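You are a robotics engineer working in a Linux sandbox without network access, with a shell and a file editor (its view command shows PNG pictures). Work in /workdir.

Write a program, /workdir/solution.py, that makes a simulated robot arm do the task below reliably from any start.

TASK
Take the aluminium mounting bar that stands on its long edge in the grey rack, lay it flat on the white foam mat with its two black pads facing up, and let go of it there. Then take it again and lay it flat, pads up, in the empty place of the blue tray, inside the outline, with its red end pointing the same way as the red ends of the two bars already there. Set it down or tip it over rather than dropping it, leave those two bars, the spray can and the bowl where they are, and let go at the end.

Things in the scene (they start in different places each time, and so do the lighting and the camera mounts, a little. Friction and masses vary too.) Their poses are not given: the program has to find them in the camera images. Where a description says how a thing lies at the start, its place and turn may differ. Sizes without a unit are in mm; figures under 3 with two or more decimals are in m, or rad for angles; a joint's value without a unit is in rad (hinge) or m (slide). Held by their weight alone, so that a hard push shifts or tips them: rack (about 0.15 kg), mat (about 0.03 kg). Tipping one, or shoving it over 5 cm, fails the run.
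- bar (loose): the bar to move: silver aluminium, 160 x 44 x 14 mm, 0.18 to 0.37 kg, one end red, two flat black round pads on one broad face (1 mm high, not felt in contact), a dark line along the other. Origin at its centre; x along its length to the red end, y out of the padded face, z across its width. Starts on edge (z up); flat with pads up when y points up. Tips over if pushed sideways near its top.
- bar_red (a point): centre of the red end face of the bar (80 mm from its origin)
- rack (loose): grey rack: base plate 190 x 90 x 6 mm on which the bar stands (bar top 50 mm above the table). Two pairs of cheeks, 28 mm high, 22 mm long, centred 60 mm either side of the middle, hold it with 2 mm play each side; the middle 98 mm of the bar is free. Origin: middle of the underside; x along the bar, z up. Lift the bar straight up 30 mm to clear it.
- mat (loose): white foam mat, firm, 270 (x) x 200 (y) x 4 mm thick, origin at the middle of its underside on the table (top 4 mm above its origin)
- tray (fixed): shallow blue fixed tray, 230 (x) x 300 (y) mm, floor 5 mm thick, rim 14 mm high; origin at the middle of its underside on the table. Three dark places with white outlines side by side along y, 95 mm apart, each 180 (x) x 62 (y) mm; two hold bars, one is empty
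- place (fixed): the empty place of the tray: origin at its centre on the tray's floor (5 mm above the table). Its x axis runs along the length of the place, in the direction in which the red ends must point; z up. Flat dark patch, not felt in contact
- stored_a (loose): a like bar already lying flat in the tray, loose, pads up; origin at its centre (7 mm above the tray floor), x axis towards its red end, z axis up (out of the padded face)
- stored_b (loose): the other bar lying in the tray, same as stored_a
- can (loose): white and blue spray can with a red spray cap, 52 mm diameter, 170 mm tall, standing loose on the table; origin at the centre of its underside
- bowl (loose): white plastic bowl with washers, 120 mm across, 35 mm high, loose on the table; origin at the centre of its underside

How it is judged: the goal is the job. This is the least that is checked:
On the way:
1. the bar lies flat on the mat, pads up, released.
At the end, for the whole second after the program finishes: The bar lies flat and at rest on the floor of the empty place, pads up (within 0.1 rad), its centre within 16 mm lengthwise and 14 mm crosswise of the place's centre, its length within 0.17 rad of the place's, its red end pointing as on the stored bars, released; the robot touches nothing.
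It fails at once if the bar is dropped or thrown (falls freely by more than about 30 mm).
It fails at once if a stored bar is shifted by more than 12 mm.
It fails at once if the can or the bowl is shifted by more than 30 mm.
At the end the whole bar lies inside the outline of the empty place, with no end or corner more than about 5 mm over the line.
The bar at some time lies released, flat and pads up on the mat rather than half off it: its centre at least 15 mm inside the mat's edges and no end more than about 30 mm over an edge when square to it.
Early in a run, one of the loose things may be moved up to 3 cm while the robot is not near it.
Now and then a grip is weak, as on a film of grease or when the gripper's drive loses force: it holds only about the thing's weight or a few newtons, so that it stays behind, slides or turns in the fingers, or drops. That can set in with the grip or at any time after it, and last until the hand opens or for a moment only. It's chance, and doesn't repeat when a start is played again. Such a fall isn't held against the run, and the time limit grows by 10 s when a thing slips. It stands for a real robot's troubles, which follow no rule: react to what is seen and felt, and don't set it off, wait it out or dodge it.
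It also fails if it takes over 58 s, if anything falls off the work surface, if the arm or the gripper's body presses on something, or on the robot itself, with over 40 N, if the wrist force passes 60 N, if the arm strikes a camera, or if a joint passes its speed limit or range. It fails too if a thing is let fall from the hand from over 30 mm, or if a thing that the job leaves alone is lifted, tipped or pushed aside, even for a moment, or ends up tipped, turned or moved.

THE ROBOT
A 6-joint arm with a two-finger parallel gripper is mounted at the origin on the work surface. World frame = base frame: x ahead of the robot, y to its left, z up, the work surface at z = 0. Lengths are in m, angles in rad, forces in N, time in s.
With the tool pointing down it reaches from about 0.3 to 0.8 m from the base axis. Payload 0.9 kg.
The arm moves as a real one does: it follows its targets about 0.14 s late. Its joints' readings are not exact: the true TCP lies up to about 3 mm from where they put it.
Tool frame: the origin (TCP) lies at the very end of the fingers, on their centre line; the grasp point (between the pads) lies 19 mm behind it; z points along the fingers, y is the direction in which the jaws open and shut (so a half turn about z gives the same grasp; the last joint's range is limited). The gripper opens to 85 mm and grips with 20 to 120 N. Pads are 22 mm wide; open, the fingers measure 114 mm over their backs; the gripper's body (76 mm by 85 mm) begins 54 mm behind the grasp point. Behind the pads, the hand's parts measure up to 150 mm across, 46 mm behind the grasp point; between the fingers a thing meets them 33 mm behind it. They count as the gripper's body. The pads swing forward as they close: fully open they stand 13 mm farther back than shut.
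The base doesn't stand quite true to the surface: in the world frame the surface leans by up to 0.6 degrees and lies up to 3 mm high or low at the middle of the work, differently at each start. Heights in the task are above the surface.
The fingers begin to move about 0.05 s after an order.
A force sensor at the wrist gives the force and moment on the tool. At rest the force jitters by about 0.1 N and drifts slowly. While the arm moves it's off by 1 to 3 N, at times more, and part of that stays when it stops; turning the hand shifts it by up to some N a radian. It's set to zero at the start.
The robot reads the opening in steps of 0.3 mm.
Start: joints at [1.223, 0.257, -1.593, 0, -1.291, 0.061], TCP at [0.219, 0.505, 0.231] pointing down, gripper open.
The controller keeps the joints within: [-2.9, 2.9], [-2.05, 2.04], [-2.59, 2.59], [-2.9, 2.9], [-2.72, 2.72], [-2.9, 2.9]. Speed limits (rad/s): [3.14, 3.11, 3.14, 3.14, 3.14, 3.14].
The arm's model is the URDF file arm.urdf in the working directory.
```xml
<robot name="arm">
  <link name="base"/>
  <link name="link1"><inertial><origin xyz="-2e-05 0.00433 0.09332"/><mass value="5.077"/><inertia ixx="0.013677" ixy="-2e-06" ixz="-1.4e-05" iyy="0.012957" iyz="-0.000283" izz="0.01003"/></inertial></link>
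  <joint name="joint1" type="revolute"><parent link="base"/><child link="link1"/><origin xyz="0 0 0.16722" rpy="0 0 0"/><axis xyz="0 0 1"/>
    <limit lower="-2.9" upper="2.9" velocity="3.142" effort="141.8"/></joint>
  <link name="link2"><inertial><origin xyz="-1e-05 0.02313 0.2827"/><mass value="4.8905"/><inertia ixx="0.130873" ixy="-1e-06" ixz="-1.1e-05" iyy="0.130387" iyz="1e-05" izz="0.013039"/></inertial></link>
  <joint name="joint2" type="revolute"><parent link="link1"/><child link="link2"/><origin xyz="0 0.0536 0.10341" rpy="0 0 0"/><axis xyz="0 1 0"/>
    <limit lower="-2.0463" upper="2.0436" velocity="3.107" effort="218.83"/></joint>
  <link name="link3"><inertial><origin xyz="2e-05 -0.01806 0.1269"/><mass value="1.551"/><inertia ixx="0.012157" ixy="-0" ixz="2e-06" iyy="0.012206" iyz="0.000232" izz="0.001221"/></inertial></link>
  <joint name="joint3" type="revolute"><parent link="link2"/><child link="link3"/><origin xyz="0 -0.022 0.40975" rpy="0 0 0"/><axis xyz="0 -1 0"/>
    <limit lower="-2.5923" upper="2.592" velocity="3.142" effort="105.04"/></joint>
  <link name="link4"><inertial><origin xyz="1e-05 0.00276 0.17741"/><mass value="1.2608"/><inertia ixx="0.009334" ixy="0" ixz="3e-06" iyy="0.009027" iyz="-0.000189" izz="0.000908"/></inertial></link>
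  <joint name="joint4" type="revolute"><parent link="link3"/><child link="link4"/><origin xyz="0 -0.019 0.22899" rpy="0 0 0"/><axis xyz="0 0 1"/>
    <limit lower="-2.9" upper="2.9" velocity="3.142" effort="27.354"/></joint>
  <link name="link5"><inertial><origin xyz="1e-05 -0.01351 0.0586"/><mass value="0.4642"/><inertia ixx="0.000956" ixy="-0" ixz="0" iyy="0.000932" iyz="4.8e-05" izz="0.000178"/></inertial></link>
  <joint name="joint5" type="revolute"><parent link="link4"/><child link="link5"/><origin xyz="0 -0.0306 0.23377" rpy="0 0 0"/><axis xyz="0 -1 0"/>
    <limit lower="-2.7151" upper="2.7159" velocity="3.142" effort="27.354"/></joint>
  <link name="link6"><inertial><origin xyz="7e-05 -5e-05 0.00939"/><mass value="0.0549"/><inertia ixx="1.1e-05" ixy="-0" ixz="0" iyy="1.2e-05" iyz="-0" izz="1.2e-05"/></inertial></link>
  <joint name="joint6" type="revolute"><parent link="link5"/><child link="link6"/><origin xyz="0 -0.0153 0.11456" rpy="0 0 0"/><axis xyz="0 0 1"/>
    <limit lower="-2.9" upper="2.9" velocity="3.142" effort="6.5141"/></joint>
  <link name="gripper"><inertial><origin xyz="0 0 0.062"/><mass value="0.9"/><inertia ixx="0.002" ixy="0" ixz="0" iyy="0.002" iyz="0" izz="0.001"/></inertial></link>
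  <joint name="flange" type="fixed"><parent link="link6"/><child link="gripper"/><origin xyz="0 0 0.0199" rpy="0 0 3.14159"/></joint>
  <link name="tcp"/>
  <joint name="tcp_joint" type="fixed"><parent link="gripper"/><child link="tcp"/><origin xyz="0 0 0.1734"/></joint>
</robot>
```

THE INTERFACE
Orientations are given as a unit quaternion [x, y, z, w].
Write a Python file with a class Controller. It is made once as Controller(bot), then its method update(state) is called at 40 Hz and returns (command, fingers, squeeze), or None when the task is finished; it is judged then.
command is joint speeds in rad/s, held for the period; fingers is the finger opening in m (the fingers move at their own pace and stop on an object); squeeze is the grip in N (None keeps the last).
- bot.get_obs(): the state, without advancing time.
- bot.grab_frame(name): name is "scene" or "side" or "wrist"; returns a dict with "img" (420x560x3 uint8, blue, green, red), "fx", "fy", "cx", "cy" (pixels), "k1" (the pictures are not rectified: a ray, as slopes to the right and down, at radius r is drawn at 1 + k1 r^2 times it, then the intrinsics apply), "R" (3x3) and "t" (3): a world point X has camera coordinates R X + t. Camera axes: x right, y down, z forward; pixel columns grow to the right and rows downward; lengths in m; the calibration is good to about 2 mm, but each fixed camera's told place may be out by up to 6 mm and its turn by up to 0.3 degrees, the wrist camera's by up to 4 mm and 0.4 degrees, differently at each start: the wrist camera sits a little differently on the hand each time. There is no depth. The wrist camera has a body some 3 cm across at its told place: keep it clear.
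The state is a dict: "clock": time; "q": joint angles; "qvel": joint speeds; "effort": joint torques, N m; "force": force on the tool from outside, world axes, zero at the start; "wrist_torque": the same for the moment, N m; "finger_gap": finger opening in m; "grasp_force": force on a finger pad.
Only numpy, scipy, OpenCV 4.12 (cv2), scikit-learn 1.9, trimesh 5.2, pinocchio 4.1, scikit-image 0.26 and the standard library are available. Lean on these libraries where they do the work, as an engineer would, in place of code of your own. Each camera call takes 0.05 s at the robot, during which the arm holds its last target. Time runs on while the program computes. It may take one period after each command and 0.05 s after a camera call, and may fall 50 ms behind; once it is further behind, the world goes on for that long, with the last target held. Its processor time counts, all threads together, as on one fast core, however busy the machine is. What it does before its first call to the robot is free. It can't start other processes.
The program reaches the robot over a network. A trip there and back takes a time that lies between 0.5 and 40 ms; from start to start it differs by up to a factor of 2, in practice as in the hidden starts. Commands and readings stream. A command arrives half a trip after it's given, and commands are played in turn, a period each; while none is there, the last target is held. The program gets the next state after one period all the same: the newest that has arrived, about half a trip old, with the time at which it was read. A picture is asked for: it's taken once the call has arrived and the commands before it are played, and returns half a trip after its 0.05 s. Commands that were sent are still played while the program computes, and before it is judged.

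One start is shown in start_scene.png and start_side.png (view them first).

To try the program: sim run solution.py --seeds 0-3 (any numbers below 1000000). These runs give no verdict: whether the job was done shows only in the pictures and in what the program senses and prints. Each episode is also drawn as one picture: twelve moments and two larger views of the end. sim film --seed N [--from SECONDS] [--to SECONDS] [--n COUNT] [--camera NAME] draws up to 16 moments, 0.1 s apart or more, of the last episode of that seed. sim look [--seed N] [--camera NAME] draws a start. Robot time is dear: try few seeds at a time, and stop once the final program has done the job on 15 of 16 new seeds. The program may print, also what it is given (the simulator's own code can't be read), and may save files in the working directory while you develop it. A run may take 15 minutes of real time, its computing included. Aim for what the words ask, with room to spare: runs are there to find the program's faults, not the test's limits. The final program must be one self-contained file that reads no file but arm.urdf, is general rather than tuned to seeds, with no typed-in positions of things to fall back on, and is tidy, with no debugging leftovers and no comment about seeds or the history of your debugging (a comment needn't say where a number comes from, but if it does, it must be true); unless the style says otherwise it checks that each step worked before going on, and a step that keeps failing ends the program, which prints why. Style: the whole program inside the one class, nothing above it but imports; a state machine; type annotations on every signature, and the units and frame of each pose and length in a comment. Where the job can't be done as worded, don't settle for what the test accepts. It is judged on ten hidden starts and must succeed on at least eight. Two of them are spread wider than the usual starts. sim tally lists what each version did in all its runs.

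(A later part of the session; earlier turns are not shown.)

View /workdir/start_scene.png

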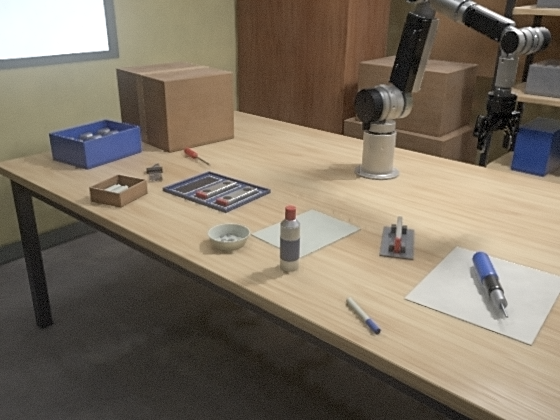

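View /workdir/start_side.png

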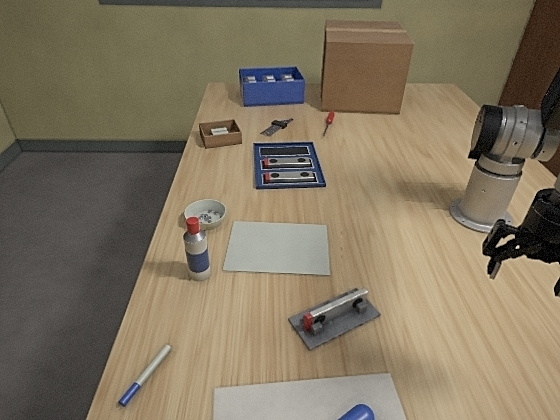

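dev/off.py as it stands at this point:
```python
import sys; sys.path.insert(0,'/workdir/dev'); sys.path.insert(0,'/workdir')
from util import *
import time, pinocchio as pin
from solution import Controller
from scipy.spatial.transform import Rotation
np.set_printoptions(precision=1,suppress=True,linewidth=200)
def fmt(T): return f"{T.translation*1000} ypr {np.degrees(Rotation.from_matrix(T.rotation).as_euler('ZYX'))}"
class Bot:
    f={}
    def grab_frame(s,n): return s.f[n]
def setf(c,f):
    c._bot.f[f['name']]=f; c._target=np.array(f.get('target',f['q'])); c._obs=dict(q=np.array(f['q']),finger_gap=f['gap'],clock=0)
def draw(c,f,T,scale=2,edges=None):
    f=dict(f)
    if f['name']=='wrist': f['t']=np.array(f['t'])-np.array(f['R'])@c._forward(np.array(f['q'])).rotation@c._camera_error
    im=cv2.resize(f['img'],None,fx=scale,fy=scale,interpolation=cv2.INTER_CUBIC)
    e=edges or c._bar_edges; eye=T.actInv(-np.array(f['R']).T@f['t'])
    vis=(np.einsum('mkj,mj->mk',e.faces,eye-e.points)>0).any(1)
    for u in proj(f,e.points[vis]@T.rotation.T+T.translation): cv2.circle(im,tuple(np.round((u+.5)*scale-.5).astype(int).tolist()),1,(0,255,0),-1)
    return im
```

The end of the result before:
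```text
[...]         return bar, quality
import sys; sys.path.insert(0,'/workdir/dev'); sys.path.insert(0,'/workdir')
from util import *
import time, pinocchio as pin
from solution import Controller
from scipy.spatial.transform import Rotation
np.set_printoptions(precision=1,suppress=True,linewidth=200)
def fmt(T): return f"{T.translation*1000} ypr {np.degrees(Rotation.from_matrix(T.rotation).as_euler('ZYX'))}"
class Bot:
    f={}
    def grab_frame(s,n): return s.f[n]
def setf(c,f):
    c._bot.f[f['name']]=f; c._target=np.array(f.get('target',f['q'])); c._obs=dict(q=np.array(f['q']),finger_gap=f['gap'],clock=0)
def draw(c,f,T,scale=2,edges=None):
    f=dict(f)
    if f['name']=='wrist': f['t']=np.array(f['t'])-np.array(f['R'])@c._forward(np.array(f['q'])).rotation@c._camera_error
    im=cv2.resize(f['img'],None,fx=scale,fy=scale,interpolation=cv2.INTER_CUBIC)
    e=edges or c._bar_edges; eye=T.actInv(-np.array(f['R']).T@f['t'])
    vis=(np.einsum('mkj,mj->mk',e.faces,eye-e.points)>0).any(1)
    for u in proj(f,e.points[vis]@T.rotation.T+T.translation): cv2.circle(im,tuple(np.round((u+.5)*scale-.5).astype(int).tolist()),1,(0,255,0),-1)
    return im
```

```bash
cd /workdir && cat > dev/short.py <<'E'
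import importlib.util
spec=importlib.util.spec_from_file_location('dbg','/workdir/dev/dbg.py'); dbg=importlib.util.module_from_spec(spec); spec.loader.exec_module(dbg)
class Controller(dbg.Controller):
    MAX_FAILURES=1
    def _state_locate(s):
        yield from s._wait(0.05)
        s._bar=s._place; s.fits.append((0,0,0))
        return s.State.DONE
E
mkdir -p data/old2; mv data/run_* data/old/; sim run dev/short.py --seeds 100 2>&1 | tail -20;  sim run dev/short.py --seeds 105 2>&1 | tail -20; ls data
```

```text
seed 100: ran (6.68 s, 0.74 s of it while the program computed)
  peaks (forces smoothed over 0.04 s; joint_speed as a share of its limit): {'wrist_N': 2.57, 'joint_speed': 0.69}
  printed:
      0.0-  0.0 SURVEY camerr [3.6 0.7 0.9] mat [560. -20.   4.] ypr [0. 0. 0.] can [696.7 245.2] tray [ 505. -395.    5.] ypr [-90.   0.   0.]
    2.2 s: READ_TRAY failed: the tray does not show two bars and an empty place.
      2.2-  4.0 RECOVER 
      4.0-  4.1 SURVEY camerr [3.7 0.6 0.5] mat [565.   0.   4.] ypr [-3.  0.  0.] can [696.7 244.9] tray [ 525. -290.    5.] ypr [-90.   0.   0.]
    5.2 s: READ_TRAY failed: the tray does not show two bars and an empty place.
    Stopped: steps keep failing.
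    data/run_1799216913_10494.pkl
seed 100 drawn, picture: /workdir/pics/film_48_100.png
1 run
seed 105: ran (6.42 s, 0.68 s of it while the program computed)
  peaks (forces smoothed over 0.04 s; joint_speed as a share of its limit): {'wrist_N': 2.56, 'joint_speed': 0.68}
  printed:
      0.0-  0.0 SURVEY camerr [-0.4 -3.1  1.3] mat [450.  50.   4.] ypr [5. 0. 0.] can [737.5 254.2] tray [ 535. -305.    5.] ypr [-90.   0.   0.]
    2.1 s: READ_TRAY failed: the tray does not show two bars and an empty place.
      2.1-  3.8 RECOVER 
      3.8-  3.8 SURVEY camerr [-0.2 -3.2  0.7] mat [465.  75.   4.] ypr [5. 0. 0.] can [737.6 254. ] tray [ 535. -300.    5.] ypr [-90.   0.   0.]
    4.9 s: READ_TRAY failed: the tray does not show two bars and an empty place.
    Stopped: steps keep failing.
    data/run_1799216922_11452.pkl
seed 105 drawn, picture: /workdir/pics/film_49_105.png
1 run
old
old2
run_1799216913_10494.pkl
run_1799216922_11452.pkl
start_1799214670665.pkl
start_1799214671030.pkl
survey_1799214748310.pkl
survey_1799214749052.pkl
survey_1799214749071.pkl
survey_1799214749712.pkl
```

```bash
cd /workdir && cat > dev/t20.py <<'E'
from off import *
rows=[]
for p in sorted(glob.glob('data/run_*'))+sorted(glob.glob('data/old/run_*'))[-3:]:
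    d=pickle.load(open(p,'rb')); fr=d['frames']; c=Controller(Bot())
    for f in (fr[1],fr[2],fr[0]): setf(c,f)
    vs=[c._look('side'),c._look('scene')]
    ims=[]
    pts=np.dstack([c.PLAN,np.full(c.PLAN.shape[:2],.005)])
    for v,f in zip(vs,fr[1:3]):
        ims.append(np.dstack([c._sample(v,f['img'][...,k],pts) for k in range(3)]))
        ims.append(np.dstack([np.clip(128+c._sample(v,v.warmth,pts)*400,0,255)]*3))
        ims.append(np.dstack([255*c._plan_view([v],.005,c._blue)]*3))
    rows.append(np.hstack([cv2.resize(np.uint8(i[50:170,40:190]),None,fx=2,fy=2) for i in ims]))
cv2.imwrite('m.png',np.vstack(rows))
E
python dev/t20.py
```

View /workdir/m.png

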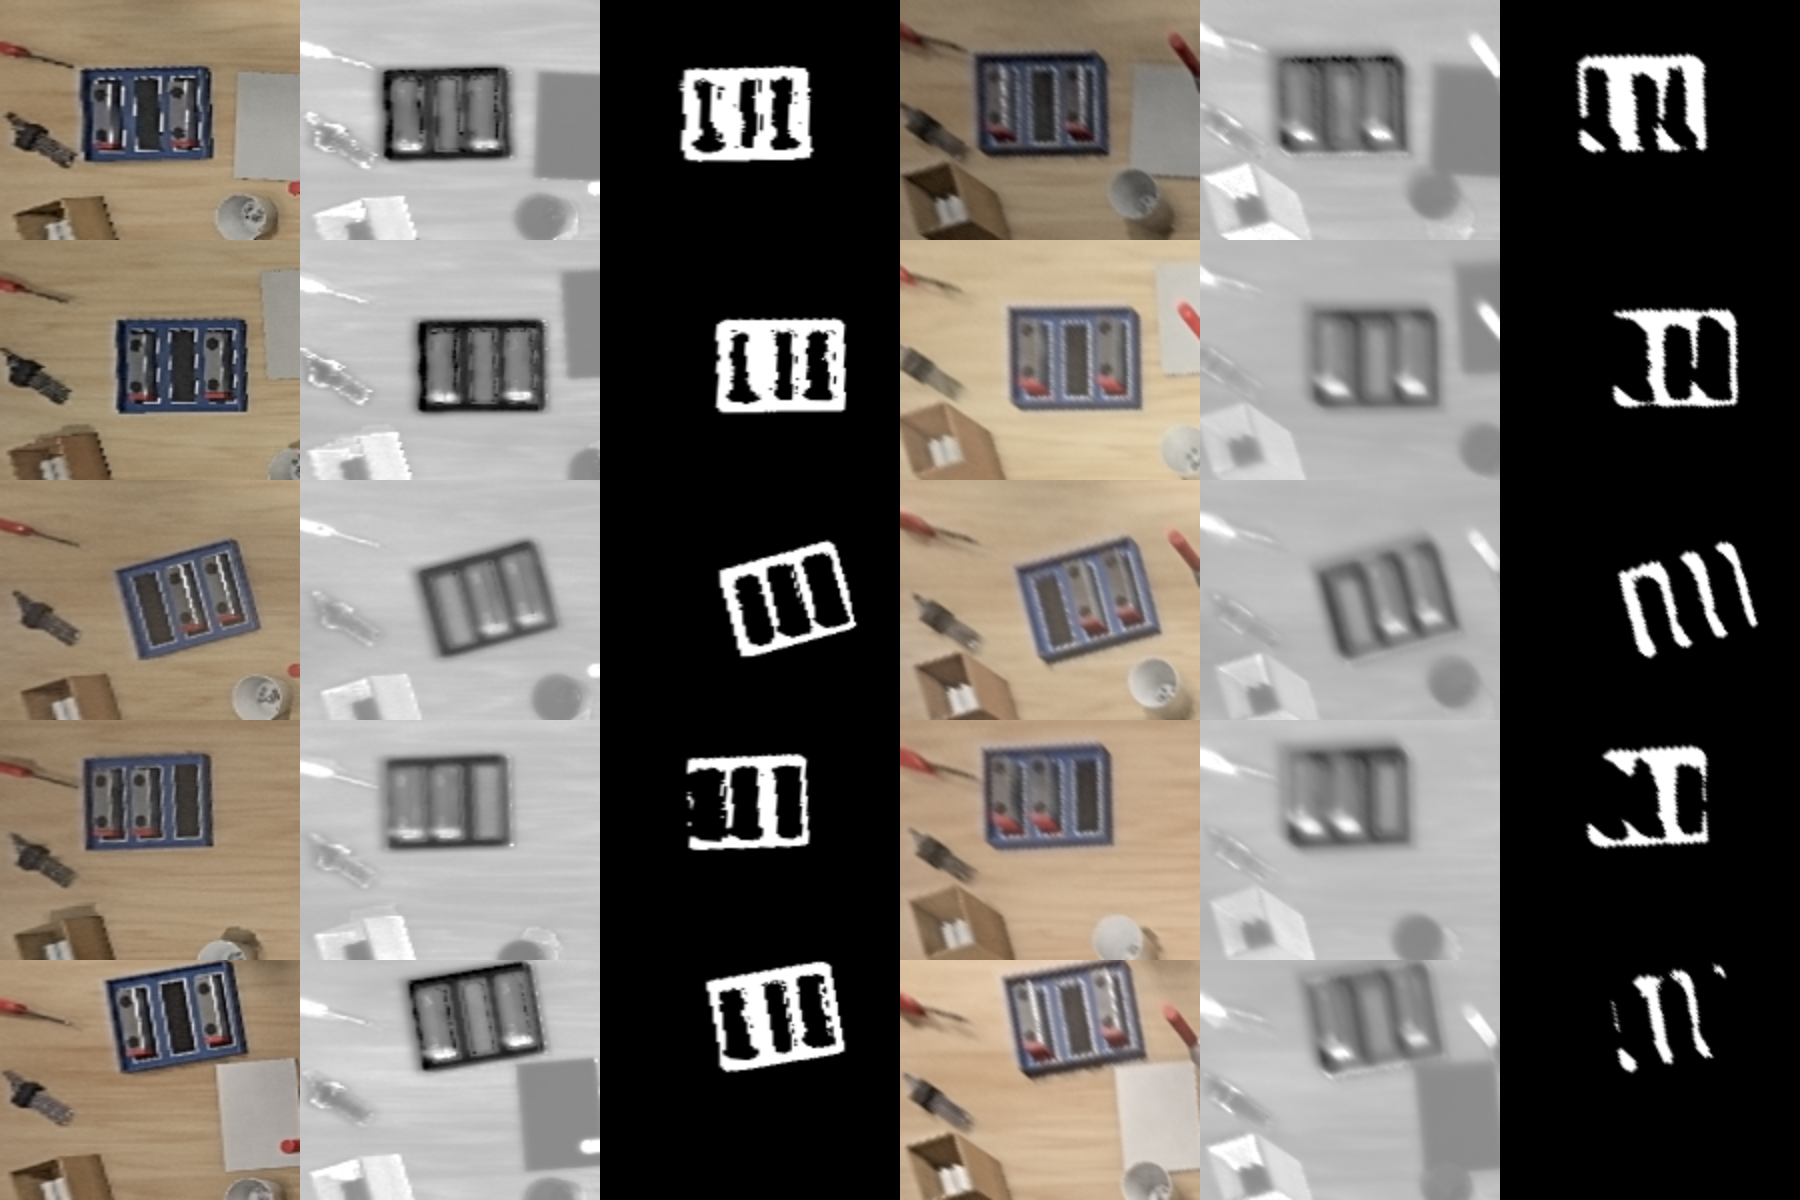

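```bash
cd /workdir && cat dev/ed.py; cat > dev/t21.py <<'E'
from off import *
from scipy import ndimage
seen=set(); C=Controller
def contrast(size,cy=0.):
    x,y=np.mgrid[-45:46,-45:46]*C.PLAN_CELL
    o=np.maximum(np.abs(x)-size[0]/2,np.abs(y-cy)-size[1]/2)
    inner,ring=o<0,(o>=0)&(o<0.025)
    return np.float32(inner/inner.sum()-ring/ring.sum())
for p in sorted(glob.glob('data/run_*'))+sorted(glob.glob('data/old/run_*')):
    d=pickle.load(open(p,'rb')); fr=d['frames']; key=fr[1]['t'][0]
    if key in seen or fr[1]['name']!='side': continue
    seen.add(key); c=Controller(Bot())
    for f in (fr[1],fr[2],fr[0]): setf(c,f)
    vs=[c._look('side'),c._look('scene')]
    def cool(view):
        cells=np.pad(c.PLAN[c.IN_REACH][::10],((0,0),(0,1)))[None]
        w,l=(c._sample(view,i,cells) for i in (view.warmth,view.light)); m=np.median(w[l>0])
        return np.clip((1-view.warmth/m)/1.5,0,1)
    plan=c._plan_view(vs,.005,cool)
    out=''
    for k in (1,2,3):
        K=contrast(C.TRAY_SIZE)-k/3*sum(contrast(2*C.PLACE_HALF,y) for y in (-.095,0,.095))
        turns=np.arange(-90,90,5)
        F=np.array([np.where(c.IN_REACH,cv2.filter2D(plan,-1,ndimage.rotate(K,t,reshape=False,order=1)),-1) for t in turns])
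        i=np.unravel_index(F.argmax(),F.shape); xy=c.PLAN[i[1:]]
        near=(np.abs((turns-turns[i[0]]+90)%180-90)<12)[:,None,None]&(np.abs(c.PLAN-xy).max(2)<0.045)[None]
        out+=f" | k{k} {xy*1000} {turns[i[0]]:3d} {F.max():.2f} 2nd {F[~near].max():.2f}"
    P=d.get('place'); 
    print(out, '' if P is None else fmt(pin.SE3(P)))
E
python dev/t21.py
```

```text
class Ed:
    def __init__(s,p='/workdir/solution.py'): s.p=p; s.s=open(p).read()
    def r(s,a,b):
        assert s.s.count(a)==1,(s.s.count(a),a); s.s=s.s.replace(a,b)
    def between(s,a,b,new):
        assert s.s.count(a)==1,(s.s.count(a),a); i=s.s.index(a); j=len(s.s) if b is None else s.s.index(b,i); s.s=s.s[:i]+new+s.s[j:]
    def w(s): open(s.p,'w').write(s.s)
 | k1 [ 530. -340.]   0 0.49 2nd 0.43 | k2 [ 530. -245.]   0 0.66 2nd 0.66 | k3 [ 530. -245.]   0 0.92 2nd 0.83 [0. 0. 0.] ypr [0. 0. 0.]
 | k1 [ 560. -260.]   0 0.54 2nd 0.45 | k2 [ 560. -260.]   0 0.80 2nd 0.72 | k3 [ 560. -260.]   0 1.06 2nd 1.00 [0. 0. 0.] ypr [0. 0. 0.]
 | k1 [ 475. -335.]   0 0.55 2nd 0.49 | k2 [ 475. -335.]   0 0.78 2nd 0.72 | k3 [ 475. -335.]   0 1.02 2nd 0.95 [ 476.4 -334.4   11.5] ypr [-1.  0.  0.]
 | k1 [ 535. -170.] -10 0.55 2nd 0.46 | k2 [ 535. -170.] -10 0.78 2nd 0.67 | k3 [ 535. -175.] -10 1.01 2nd 0.94 [ 547.7 -162.6   12.2] ypr [-10.6   0.    0. ]
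 | k1 [ 485. -315.]   5 0.65 2nd 0.55 | k2 [ 485. -315.]   5 0.91 2nd 0.80 | k3 [ 485. -315.]   5 1.16 2nd 1.05 [ 467.4 -238.8    2.1] ypr [5. 0. 0.]
 | k1 [ 640. -195.]  -5 0.54 2nd 0.40 | k2 [ 640. -195.]  -5 0.77 2nd 0.64 | k3 [ 640. -195.]  -5 1.00 2nd 0.89 [648.1 -88.8   8.6] ypr [-3.7  0.   0. ]
 | k1 [ 535. -325.]  15 0.55 2nd 0.51 | k2 [ 540. -325.]  15 0.84 2nd 0.84 | k3 [ 515. -235.]  15 1.16 2nd 1.13 [ 564.4 -414.9    1.3] ypr [16.2  0.   0. ]
 | k1 [ 390. -265.]  10 0.63 2nd 0.54 | k2 [ 390. -265.]  10 0.95 2nd 0.81 | k3 [ 390. -265.]  10 1.26 2nd 1.09 [ 395.7 -253.1    9.3] ypr [10.4  0.   0. ]
 | k1 [ 530. -335.]  10 0.57 2nd 0.48 | k2 [ 530. -335.]  10 0.79 2nd 0.76 | k3 [ 515. -245.]  10 1.05 2nd 1.01 [ 551.4 -425.2    2.2] ypr [12.3  0.   0. ]
 | k1 [ 455. -330.]   0 0.61 2nd 0.51 | k2 [ 455. -330.]   0 0.90 2nd 0.80 | k3 [ 455. -335.]   0 1.20 2nd 1.09 [ 448.3 -237.3    2.8] ypr [2.7 0.  0. ]
 | k1 [ 580. -315.]  -5 0.59 2nd 0.52 | k2 [ 580. -315.]  -5 0.80 2nd 0.75 | k3 [ 580. -315.]  -5 1.01 2nd 0.97 [ 581.1 -394.7    5.5] ypr [-2.3  0.   0. ]
 | k1 [ 545. -230.]  15 0.73 2nd 0.63 | k2 [ 550. -230.]  15 1.12 2nd 0.98 | k3 [ 550. -230.]  15 1.52 2nd 1.33 [ 575.1 -328.8    6.1] ypr [15.6  0.   0. ]
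 | k1 [ 580. -295.]  10 0.67 2nd 0.57 | k2 [ 580. -300.]  10 1.00 2nd 0.91 | k3 [ 580. -300.]  10 1.32 2nd 1.28 [ 597.  -404.     6.4] ypr [10.4  0.   0. ]
 | k1 [ 530. -240.]   0 0.52 2nd 0.39 | k2 [ 530. -240.]   0 0.69 2nd 0.60 | k3 [ 530. -240.]   0 0.86 2nd 0.82 [ 529.2 -236.3    7.5] ypr [-1.2  0.   0. ]
 | k1 [ 610. -295.]  10 0.65 2nd 0.52 | k2 [ 610. -300.]  10 0.96 2nd 0.81 | k3 [ 610. -300.]  10 1.26 2nd 1.10 [ 589.3 -196.9    3.7] ypr [10.5  0.   0. ]
 | k1 [ 570. -235.]  -5 0.59 2nd 0.54 | k2 [ 575. -145.]   0 0.81 2nd 0.79 | k3 [ 575. -145.]   0 1.08 2nd 1.00 [ 573.9 -327.6    4.9] ypr [-2.6  0.   0. ]
 | k1 [ 510. -195.]   0 0.60 2nd 0.49 | k2 [ 510. -195.]   0 0.86 2nd 0.71 | k3 [ 510. -195.]   0 1.12 2nd 0.99 [ 506.2 -196.5    6.1] ypr [0.8 0.  0. ]
```

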